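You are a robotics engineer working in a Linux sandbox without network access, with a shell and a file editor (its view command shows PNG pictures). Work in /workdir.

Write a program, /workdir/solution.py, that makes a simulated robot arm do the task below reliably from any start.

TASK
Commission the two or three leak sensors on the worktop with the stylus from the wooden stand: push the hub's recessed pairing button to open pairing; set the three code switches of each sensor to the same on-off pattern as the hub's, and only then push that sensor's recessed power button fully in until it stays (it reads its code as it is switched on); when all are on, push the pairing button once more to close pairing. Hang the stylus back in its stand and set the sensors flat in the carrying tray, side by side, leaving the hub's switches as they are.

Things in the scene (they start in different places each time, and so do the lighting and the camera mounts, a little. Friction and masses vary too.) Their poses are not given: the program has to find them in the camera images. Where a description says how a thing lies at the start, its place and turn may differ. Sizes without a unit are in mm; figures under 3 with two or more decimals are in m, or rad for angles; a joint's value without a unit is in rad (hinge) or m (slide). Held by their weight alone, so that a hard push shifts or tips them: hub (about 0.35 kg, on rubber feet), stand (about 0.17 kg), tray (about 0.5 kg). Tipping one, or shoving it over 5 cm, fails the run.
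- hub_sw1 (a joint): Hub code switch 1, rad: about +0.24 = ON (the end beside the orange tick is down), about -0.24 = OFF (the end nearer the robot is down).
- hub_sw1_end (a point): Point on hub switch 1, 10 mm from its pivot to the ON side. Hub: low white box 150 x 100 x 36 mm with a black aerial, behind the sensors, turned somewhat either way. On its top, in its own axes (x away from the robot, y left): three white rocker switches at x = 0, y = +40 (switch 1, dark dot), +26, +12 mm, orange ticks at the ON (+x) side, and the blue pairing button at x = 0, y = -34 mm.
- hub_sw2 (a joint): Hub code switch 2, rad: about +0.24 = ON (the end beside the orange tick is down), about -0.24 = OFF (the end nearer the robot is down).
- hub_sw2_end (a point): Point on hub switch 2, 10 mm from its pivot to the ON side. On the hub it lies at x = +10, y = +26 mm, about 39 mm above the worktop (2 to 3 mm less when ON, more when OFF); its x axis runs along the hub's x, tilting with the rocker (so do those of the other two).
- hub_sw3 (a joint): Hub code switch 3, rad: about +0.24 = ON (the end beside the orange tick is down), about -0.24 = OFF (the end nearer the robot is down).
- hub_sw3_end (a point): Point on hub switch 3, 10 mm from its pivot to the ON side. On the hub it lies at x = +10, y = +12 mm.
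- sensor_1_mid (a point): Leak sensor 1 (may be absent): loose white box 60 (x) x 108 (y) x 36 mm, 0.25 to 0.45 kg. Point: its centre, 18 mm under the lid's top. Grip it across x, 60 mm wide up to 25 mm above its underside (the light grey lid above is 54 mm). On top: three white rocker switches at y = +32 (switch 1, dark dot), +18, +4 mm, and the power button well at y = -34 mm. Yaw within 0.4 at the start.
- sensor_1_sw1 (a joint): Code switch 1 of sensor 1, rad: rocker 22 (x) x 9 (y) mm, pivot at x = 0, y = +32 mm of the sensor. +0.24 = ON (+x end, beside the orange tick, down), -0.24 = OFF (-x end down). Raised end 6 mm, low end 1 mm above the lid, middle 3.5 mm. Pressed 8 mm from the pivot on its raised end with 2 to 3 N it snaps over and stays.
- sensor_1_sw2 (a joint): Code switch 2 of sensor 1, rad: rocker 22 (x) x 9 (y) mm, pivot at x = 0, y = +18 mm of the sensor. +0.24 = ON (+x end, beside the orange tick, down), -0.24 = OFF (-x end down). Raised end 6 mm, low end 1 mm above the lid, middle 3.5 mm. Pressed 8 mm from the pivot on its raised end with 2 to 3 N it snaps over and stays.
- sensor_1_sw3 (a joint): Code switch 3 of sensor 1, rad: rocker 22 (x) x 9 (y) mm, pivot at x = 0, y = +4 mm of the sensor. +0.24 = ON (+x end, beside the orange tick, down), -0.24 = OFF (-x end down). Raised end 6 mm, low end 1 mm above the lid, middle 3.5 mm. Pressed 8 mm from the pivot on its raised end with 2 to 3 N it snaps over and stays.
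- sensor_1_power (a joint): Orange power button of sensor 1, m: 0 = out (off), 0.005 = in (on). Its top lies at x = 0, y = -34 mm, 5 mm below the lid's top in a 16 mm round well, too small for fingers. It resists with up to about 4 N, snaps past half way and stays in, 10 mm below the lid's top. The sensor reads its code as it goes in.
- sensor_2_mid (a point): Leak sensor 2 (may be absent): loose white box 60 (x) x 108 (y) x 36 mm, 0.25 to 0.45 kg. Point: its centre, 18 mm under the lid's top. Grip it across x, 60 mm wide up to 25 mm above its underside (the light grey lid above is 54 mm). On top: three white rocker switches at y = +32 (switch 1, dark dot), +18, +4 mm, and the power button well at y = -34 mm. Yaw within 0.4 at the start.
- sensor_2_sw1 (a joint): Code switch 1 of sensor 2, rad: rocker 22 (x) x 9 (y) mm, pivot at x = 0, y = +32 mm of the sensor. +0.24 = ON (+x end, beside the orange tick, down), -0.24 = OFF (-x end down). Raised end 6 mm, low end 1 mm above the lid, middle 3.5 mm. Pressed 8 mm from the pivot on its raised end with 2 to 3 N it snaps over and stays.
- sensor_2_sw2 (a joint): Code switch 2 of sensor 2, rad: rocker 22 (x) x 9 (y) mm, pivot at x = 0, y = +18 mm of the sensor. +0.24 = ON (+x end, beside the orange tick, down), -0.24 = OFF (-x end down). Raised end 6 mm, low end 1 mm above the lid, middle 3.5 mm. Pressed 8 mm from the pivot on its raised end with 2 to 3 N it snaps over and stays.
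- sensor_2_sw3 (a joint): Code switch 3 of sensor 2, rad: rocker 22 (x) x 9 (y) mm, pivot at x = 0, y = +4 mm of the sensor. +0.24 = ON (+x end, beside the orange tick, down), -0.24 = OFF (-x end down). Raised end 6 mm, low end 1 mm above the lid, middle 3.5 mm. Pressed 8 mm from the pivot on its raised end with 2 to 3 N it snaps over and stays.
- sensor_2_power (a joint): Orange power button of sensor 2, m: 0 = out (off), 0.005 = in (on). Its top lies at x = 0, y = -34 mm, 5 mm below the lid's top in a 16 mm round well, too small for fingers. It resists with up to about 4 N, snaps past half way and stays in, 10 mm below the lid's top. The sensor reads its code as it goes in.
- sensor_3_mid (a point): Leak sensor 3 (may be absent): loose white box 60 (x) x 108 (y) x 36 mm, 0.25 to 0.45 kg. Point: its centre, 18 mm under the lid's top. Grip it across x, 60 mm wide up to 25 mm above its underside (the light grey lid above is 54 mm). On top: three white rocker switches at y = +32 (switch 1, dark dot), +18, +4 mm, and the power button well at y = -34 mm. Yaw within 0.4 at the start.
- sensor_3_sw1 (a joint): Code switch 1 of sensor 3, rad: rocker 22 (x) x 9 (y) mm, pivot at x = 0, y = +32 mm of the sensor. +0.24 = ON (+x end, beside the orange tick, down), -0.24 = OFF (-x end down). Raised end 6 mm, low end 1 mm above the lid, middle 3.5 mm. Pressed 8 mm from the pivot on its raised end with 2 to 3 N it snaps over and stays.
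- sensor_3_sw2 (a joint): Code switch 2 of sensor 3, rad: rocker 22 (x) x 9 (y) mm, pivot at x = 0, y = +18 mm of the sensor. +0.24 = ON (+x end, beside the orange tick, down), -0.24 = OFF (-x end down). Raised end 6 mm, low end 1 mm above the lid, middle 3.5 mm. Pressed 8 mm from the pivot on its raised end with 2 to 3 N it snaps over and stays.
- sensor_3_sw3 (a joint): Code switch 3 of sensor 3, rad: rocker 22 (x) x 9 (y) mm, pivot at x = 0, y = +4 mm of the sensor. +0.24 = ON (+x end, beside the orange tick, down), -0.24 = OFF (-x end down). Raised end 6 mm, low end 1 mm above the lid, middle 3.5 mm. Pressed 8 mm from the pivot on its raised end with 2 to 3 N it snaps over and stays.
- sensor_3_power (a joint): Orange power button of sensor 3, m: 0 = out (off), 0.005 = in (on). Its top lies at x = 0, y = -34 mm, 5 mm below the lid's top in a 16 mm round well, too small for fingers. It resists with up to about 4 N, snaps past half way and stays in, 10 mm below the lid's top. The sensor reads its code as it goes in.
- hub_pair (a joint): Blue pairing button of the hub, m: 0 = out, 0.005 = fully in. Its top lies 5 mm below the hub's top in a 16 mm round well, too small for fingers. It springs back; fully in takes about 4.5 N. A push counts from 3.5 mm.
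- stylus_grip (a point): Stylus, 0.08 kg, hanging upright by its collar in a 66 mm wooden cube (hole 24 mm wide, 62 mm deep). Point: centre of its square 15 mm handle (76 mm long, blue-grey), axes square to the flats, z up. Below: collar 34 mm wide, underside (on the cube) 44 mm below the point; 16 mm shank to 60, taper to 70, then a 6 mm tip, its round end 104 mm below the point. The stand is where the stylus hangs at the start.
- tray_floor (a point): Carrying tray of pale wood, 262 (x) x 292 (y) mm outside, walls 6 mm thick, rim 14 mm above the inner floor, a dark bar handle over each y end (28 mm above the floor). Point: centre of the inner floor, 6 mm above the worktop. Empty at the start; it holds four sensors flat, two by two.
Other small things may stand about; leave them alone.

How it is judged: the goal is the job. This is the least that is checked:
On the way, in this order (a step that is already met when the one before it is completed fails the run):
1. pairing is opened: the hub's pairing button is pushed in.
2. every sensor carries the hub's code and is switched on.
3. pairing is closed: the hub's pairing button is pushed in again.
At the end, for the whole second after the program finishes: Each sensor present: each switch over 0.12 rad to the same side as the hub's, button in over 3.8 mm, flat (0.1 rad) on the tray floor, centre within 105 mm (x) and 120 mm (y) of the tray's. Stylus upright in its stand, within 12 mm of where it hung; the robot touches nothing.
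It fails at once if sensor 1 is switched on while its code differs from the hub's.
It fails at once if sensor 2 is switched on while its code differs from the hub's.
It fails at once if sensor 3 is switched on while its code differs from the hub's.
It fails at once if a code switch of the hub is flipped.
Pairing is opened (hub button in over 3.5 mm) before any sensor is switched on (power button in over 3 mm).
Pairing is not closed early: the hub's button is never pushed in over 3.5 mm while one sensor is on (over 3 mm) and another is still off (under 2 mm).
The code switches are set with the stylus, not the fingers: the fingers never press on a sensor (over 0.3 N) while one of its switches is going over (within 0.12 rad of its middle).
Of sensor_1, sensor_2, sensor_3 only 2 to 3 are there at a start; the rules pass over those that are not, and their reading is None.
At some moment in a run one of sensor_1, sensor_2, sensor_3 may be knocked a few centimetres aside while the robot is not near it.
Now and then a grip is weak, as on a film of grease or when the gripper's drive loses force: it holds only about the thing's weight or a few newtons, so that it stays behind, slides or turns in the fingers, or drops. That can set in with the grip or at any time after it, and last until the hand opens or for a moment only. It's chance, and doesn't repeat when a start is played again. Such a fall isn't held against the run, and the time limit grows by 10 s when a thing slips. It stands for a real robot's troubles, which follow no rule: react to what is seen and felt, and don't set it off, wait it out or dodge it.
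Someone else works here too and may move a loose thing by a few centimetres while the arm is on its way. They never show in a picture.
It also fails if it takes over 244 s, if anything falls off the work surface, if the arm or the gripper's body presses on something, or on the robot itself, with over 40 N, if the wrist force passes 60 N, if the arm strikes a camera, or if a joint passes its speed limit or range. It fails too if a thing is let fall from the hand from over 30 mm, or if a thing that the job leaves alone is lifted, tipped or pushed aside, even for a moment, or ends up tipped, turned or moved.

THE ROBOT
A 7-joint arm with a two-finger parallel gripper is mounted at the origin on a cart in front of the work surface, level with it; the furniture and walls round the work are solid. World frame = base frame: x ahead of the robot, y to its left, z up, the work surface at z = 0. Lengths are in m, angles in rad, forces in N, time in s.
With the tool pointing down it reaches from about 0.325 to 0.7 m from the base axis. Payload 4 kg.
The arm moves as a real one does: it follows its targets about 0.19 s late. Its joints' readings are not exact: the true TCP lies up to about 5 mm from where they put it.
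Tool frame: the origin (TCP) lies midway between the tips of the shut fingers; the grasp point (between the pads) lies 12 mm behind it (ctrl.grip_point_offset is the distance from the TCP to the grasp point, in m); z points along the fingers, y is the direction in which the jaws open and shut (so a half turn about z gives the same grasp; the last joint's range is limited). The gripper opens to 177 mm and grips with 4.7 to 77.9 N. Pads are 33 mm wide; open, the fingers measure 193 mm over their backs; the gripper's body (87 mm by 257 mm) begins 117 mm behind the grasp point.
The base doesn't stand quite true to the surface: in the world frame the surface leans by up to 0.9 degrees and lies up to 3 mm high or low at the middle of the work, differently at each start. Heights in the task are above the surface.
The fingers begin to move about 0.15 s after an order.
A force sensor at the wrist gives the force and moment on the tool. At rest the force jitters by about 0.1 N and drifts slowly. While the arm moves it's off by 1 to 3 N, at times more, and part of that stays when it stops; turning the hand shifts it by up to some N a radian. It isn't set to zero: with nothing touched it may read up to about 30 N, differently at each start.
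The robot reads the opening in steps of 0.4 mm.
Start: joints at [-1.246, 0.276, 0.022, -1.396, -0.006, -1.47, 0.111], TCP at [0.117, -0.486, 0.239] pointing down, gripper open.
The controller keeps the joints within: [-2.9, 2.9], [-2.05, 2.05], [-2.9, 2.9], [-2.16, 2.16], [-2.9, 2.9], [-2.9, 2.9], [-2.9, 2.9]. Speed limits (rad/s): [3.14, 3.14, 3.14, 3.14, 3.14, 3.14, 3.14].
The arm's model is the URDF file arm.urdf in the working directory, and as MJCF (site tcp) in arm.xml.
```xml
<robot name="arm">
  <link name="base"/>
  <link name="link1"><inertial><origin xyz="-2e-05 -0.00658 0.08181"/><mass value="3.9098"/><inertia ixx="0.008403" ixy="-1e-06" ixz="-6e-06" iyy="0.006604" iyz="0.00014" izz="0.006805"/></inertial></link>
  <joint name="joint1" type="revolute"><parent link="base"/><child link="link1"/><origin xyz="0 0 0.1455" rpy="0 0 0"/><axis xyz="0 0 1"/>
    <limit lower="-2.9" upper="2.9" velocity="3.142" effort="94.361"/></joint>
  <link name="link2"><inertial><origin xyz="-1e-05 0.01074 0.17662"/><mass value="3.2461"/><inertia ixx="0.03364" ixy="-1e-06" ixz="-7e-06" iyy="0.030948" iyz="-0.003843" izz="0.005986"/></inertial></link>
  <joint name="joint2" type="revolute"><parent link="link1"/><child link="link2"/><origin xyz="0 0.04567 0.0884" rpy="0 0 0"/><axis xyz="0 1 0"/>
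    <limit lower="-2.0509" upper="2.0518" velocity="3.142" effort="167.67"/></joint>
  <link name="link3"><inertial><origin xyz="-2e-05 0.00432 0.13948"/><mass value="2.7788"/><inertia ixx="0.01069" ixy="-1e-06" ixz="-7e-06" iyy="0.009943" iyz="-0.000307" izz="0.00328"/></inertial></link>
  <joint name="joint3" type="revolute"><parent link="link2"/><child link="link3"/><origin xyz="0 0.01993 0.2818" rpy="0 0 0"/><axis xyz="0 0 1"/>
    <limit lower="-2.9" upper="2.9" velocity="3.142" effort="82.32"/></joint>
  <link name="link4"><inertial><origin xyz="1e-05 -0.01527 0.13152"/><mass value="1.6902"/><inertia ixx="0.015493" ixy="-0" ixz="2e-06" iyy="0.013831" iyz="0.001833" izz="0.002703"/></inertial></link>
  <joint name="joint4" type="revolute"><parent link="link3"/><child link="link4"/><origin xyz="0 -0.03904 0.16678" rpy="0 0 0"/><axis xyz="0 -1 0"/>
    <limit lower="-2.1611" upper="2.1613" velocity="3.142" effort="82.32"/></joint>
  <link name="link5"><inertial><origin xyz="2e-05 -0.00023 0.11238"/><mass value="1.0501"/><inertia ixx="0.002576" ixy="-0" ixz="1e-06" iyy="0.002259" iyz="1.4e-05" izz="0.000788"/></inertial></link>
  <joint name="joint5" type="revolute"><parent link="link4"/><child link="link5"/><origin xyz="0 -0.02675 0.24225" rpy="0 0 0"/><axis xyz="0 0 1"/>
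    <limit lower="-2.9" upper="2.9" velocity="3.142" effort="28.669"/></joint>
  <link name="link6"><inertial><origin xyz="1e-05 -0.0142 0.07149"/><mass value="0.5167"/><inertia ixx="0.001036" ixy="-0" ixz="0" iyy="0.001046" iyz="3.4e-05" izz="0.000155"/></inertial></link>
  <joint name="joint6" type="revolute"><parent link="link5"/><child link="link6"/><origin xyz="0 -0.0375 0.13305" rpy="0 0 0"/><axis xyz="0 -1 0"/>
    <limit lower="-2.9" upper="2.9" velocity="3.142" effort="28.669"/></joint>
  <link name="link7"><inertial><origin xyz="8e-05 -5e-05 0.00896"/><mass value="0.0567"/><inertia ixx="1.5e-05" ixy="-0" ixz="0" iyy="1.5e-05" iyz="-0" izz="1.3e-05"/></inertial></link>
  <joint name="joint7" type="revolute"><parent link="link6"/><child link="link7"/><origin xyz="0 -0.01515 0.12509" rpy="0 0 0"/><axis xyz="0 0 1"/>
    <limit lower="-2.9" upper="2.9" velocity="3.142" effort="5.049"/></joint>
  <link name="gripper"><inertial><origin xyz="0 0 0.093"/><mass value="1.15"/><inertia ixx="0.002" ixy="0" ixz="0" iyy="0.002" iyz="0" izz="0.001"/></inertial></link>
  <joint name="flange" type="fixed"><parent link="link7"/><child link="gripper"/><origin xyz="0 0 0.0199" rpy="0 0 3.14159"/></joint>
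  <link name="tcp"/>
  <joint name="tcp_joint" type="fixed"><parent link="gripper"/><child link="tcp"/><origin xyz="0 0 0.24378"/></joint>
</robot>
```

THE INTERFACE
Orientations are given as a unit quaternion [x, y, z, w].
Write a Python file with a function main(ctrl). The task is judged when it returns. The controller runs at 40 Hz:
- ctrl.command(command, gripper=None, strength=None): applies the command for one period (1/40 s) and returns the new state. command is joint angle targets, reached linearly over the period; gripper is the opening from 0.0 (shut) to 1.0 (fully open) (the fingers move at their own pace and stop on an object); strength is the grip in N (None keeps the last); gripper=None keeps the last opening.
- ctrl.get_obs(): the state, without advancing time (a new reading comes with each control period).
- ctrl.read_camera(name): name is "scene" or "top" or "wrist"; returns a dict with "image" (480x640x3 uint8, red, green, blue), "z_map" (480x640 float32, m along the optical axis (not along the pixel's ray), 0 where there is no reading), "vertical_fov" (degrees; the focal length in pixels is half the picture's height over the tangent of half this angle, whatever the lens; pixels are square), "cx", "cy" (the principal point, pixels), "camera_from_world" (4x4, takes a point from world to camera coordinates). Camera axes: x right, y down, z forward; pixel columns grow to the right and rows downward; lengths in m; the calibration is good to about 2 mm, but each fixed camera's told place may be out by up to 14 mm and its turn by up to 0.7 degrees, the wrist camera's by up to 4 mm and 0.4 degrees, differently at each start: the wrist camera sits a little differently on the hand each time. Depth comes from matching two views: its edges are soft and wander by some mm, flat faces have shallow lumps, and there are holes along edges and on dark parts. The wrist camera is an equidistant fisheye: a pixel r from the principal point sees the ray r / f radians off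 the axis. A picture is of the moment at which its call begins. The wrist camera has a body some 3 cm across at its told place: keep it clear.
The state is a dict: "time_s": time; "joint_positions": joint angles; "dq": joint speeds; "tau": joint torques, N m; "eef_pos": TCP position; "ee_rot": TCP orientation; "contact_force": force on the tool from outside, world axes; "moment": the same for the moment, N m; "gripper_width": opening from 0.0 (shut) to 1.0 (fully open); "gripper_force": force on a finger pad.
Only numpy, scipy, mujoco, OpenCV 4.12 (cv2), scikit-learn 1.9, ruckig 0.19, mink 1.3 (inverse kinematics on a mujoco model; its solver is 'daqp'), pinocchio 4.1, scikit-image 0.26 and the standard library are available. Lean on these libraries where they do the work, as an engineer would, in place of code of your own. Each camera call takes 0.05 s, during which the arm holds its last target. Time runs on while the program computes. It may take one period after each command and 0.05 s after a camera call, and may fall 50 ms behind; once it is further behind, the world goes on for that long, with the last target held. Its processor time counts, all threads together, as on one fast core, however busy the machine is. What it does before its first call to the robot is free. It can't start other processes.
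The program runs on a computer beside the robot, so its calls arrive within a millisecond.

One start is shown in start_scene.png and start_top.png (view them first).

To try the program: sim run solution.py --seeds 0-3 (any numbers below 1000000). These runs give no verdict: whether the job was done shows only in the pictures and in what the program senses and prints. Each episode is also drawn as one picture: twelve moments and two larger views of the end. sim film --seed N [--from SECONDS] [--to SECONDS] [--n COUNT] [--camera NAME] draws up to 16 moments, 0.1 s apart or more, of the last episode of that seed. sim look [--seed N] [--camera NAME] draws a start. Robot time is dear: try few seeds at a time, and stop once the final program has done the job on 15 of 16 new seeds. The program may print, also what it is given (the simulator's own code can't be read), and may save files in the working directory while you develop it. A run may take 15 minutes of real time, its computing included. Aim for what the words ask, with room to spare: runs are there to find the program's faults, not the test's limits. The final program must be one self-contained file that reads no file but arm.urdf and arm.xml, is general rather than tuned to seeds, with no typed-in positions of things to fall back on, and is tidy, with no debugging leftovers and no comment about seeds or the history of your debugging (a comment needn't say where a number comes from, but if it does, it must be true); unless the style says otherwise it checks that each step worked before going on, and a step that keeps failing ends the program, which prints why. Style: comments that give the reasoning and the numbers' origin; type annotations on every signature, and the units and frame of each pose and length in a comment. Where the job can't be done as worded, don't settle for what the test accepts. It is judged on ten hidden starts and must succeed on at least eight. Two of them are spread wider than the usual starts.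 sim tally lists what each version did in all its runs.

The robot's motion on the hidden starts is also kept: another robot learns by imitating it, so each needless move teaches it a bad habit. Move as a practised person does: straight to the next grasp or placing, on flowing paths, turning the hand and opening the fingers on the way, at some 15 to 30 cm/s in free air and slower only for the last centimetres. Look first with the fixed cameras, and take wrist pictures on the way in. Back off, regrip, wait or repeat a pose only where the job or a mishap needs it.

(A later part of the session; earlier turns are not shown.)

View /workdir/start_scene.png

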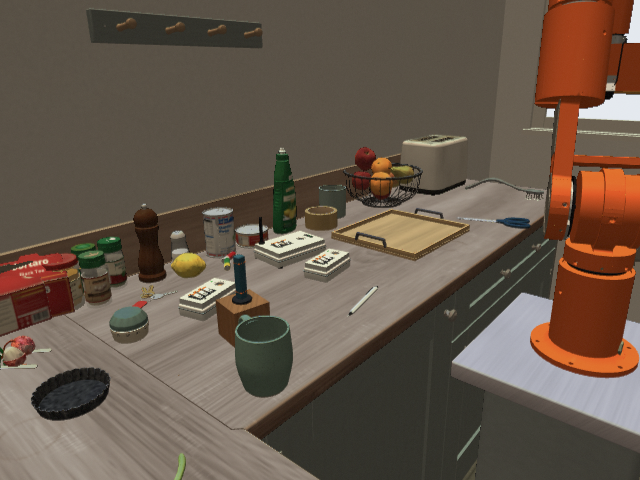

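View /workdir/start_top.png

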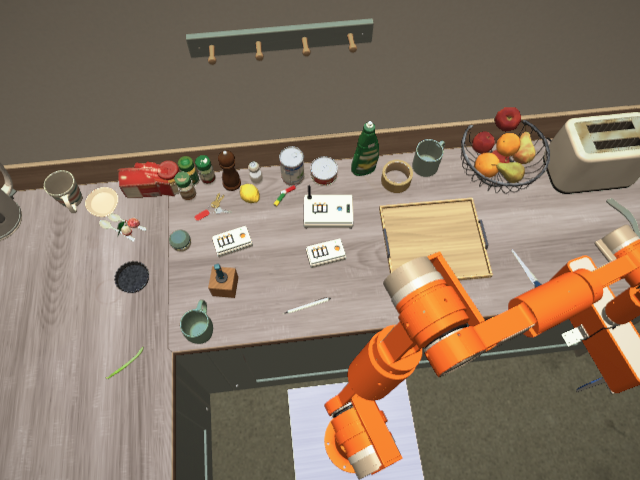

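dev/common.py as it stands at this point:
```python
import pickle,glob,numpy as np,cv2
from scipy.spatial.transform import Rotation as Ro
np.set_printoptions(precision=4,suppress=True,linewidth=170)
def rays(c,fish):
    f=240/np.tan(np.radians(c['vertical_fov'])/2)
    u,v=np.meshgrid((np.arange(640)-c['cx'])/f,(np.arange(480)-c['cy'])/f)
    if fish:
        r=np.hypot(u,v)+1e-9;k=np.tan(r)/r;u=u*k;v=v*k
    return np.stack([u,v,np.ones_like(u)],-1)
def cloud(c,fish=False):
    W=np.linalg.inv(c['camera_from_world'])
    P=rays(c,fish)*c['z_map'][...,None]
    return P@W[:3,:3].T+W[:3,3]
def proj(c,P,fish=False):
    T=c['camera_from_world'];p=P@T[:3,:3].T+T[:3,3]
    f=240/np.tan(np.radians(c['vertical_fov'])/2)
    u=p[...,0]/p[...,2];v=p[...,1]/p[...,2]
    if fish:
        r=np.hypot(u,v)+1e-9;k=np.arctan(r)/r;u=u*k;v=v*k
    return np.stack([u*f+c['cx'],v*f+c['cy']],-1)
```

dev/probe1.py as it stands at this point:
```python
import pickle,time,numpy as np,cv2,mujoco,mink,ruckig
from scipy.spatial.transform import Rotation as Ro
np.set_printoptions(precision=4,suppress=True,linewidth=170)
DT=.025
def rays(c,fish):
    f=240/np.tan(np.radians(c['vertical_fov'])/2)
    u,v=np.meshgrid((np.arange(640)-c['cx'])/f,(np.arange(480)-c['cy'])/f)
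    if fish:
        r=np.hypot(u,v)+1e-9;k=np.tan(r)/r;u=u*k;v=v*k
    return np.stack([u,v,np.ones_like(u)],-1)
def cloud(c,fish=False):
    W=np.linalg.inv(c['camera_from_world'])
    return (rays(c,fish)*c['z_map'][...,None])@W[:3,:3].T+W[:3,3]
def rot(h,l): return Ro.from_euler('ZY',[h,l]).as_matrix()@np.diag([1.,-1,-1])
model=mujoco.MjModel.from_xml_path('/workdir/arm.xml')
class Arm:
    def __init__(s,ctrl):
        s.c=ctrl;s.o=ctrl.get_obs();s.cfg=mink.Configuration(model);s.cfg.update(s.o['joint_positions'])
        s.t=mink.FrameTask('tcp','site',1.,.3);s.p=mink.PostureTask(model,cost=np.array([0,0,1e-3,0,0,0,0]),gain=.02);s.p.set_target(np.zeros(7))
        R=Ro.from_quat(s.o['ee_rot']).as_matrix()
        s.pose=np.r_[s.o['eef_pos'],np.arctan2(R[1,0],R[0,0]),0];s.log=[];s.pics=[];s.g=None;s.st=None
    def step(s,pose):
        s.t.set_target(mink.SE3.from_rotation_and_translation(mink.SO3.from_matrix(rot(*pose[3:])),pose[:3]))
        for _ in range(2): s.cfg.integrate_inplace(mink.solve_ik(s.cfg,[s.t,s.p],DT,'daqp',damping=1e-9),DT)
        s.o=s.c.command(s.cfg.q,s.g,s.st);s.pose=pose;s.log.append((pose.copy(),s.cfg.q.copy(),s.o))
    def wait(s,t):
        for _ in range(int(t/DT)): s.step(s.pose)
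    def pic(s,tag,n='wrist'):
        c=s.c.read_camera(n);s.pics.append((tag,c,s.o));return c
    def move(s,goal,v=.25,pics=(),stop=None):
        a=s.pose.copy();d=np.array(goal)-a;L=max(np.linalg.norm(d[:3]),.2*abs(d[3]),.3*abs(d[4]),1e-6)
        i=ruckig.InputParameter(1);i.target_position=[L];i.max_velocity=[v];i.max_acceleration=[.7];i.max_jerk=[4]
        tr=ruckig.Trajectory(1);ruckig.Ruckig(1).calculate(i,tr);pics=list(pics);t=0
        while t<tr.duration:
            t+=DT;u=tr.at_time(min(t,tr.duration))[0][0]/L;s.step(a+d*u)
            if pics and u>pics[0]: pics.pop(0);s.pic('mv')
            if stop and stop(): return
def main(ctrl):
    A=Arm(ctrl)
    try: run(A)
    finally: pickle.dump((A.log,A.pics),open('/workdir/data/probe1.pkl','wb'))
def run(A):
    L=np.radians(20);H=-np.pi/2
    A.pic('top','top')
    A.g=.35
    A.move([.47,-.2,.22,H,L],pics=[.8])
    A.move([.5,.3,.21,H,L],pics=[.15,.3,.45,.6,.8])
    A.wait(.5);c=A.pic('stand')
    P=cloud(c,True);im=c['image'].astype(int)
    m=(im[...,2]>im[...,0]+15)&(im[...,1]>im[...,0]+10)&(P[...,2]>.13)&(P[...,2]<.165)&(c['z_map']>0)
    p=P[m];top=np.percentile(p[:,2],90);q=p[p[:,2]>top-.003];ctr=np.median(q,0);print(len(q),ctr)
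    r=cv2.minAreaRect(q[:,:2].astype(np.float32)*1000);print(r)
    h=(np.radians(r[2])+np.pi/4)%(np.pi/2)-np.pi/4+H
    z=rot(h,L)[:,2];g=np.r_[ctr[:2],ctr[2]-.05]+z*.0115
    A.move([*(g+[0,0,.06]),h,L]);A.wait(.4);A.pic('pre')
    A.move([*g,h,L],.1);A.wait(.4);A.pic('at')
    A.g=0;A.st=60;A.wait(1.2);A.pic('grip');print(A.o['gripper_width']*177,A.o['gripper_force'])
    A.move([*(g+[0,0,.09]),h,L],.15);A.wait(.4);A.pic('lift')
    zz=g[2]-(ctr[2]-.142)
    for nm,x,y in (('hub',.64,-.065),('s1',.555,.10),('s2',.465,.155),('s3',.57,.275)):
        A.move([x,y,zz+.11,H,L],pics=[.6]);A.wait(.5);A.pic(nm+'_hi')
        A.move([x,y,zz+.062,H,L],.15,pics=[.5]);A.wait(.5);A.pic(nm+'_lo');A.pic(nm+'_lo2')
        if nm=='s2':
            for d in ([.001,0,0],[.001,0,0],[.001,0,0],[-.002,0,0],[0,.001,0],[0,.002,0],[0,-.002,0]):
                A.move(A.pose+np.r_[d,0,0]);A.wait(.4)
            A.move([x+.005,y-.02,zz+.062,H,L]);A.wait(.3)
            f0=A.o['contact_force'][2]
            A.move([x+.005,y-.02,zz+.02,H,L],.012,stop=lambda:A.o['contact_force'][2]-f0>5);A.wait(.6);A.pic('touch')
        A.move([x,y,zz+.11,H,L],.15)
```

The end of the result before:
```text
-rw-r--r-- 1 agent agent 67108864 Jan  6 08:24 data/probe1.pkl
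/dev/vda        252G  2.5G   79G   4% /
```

```bash
cd /workdir; rm data/probe1.pkl; mkdir -p data/p1; python - <<'E'
s=open('dev/probe1.py').read()
s=s.replace("finally: pickle.dump((A.log,A.pics),open('/workdir/data/probe1.pkl','wb'))","""finally:
        pickle.dump(A.log,open('/workdir/data/p1/log.pkl','wb'))
        for i,p in enumerate(A.pics): pickle.dump(p,open(f'/workdir/data/p1/{i:02d}_{p[0]}.pkl','wb'))""")
s=s.replace("print(len(q),ctr)","print(len(q),ctr);q=q[np.linalg.norm(q-ctr,axis=1)<.015]")
open('dev/probe1.py','w').write(s)
E
sim run dev/probe1.py --seeds 2; ls data/p1
cat > dev/v4.py <<'E'
import sys;sys.path.insert(0,'dev')
from common import *
fs=sorted(glob.glob('data/p1/[0-9]*.pkl'))[1:]
ims=[]
for f in fs:
    t,c,o=pickle.load(open(f,'rb'));im=c['image'][:360,80:560,::-1].copy();cv2.putText(im,f[8:-4],(0,20),0,.7,(0,255,255),2);ims.append(im)
ims=ims[:20]
cv2.imwrite('m.png',np.vstack([np.hstack(ims[i:i+4]) for i in range(0,20,4)]))
E
python dev/v4.py
```

View /workdir/m.png

```text
seed 2: ran (37.83 s)
  peaks (forces smoothed over 0.04 s; joint_speed as a share of its limit): {'wrist_N': 11.58, 'joint_speed': 0.2}; upsets: ['sensor_1 was moved 19 mm at 12.3 s']
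  printed:
    162 [0.4695 0.3203 0.1499]
    ((469.0605163574219, 321.830322265625), (12.457127571105957, 10.975776672363281), 87.19794464111328)
    14.726719278466742 60.00396157425712
seed 2 drawn, picture: /workdir/pics/film_14_2.png
1 run
00_top.pkl
01_mv.pkl
02_mv.pkl
03_mv.pkl
04_mv.pkl
05_mv.pkl
06_mv.pkl
07_stand.pkl
08_pre.pkl
09_at.pkl
10_grip.pkl
11_lift.pkl
12_mv.pkl
13_hub_hi.pkl
14_mv.pkl
15_hub_lo.pkl
16_hub_lo2.pkl
17_mv.pkl
18_s1_hi.pkl
19_mv.pkl
20_s1_lo.pkl
21_s1_lo2.pkl
22_mv.pkl
23_s2_hi.pkl
24_mv.pkl
25_s2_lo.pkl
26_s2_lo2.pkl
27_touch.pkl
28_mv.pkl
29_s3_hi.pkl
30_mv.pkl
31_s3_lo.pkl
32_s3_lo2.pkl
log.pkl
```

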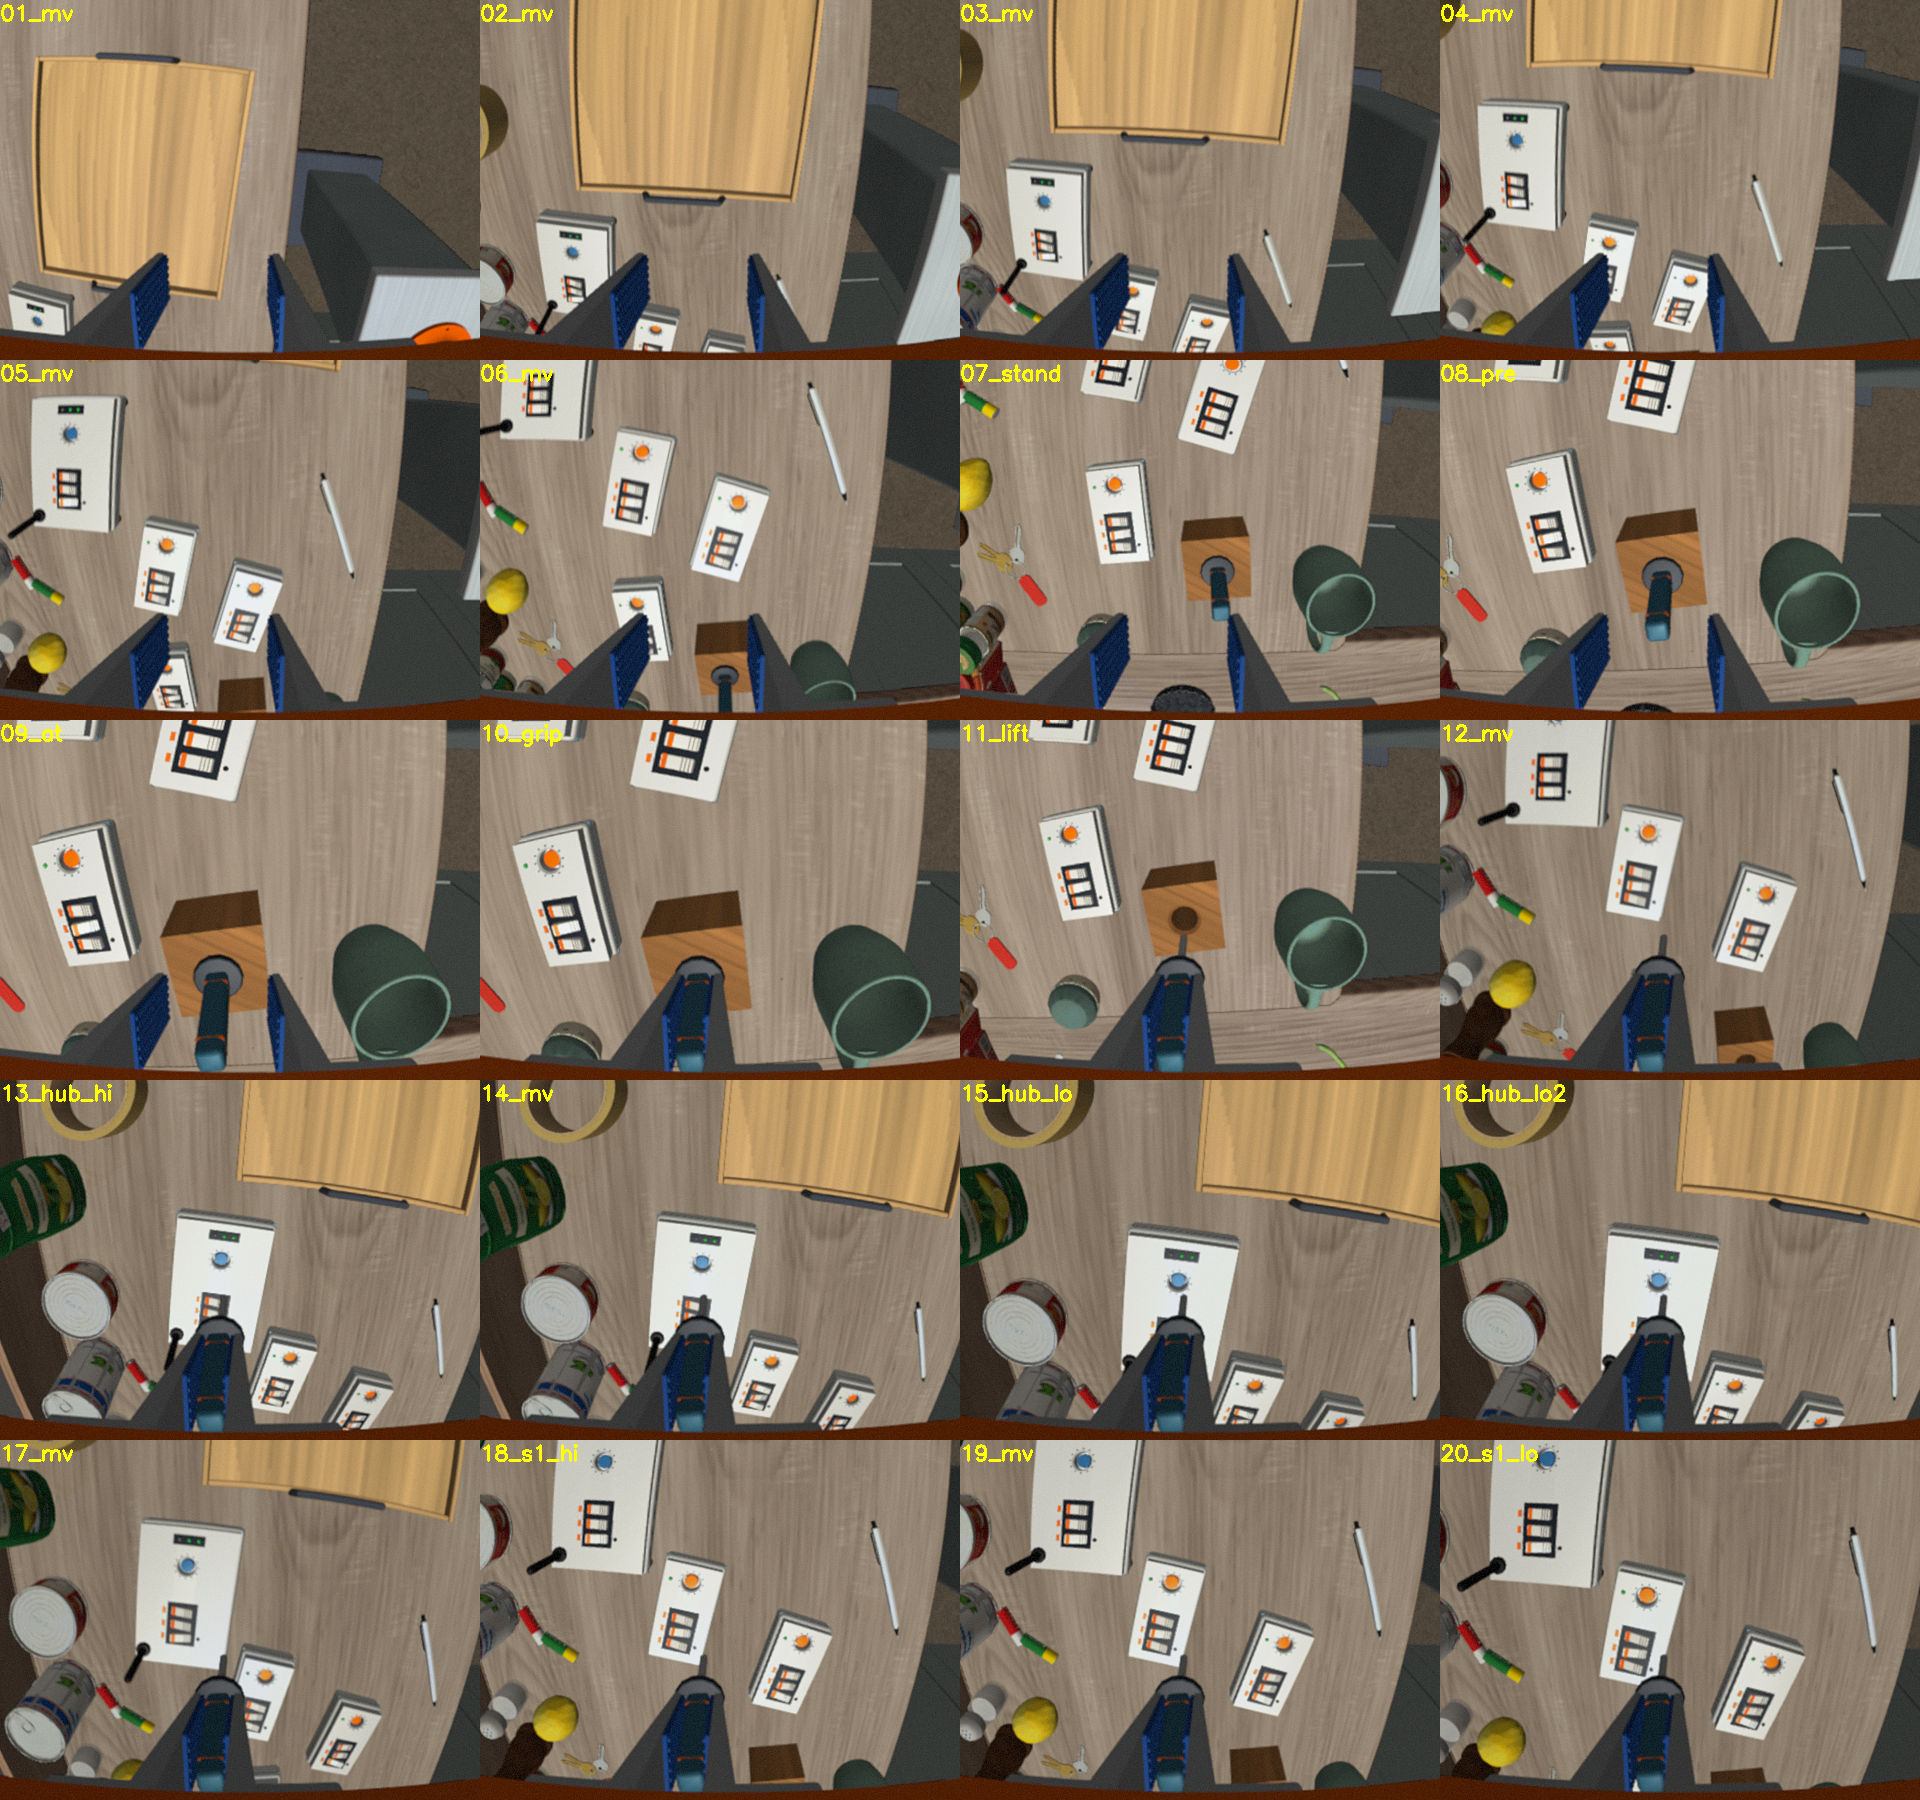

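```bash
cd /workdir; cat > dev/v5.py <<'E'
import sys;sys.path.insert(0,'dev')
from common import *
def L(n): return pickle.load(open(glob.glob(f'data/p1/{n:02d}_*')[0],'rb'))
rows=[]
for n,(u,v) in ((9,(165,205)),(6,(232,140)),(20,(180,90)),(20,(275,210)),(25,(315,215)),(31,(315,215))):
    t,c,o=L(n);P=cloud(c,True)
    im=cv2.resize(c['image'][v-40:v+40,u-40:u+40,::-1],None,fx=8,fy=8,interpolation=cv2.INTER_CUBIC)
    h=P[v-40:v+40,u-40:u+40,2];m=np.median(h[25:55,15:65])
    hv=cv2.applyColorMap(np.uint8(np.clip((h-m+.004)/.011,0,1)*255),cv2.COLORMAP_TURBO);hv[c['z_map'][v-40:v+40,u-40:u+40]==0]=0
    rows.append(np.vstack([im,cv2.resize(hv,None,fx=8,fy=8,interpolation=cv2.INTER_NEAREST)]));print(m)
cv2.imwrite('m.png',np.hstack(rows[:3]));cv2.imwrite('m2.png',np.hstack(rows[3:]))
E
python dev/v5.py; python -c "import matplotlib; print(matplotlib.__version__)"
```

View /workdir/m.png

View /workdir/m2.png

```text
0.03967741072342372
0.037251192118212484
0.03666038422608314
0.037408546056979936
0.03721170779008748
0.0387897440961327
Traceback (most recent call last):
  File "<string>", line 1, in <module>
    import matplotlib; print(matplotlib.__version__)
    ^^^^^^^^^^^^^^^^^
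ModuleNotFoundError: No module named 'matplotlib'
```

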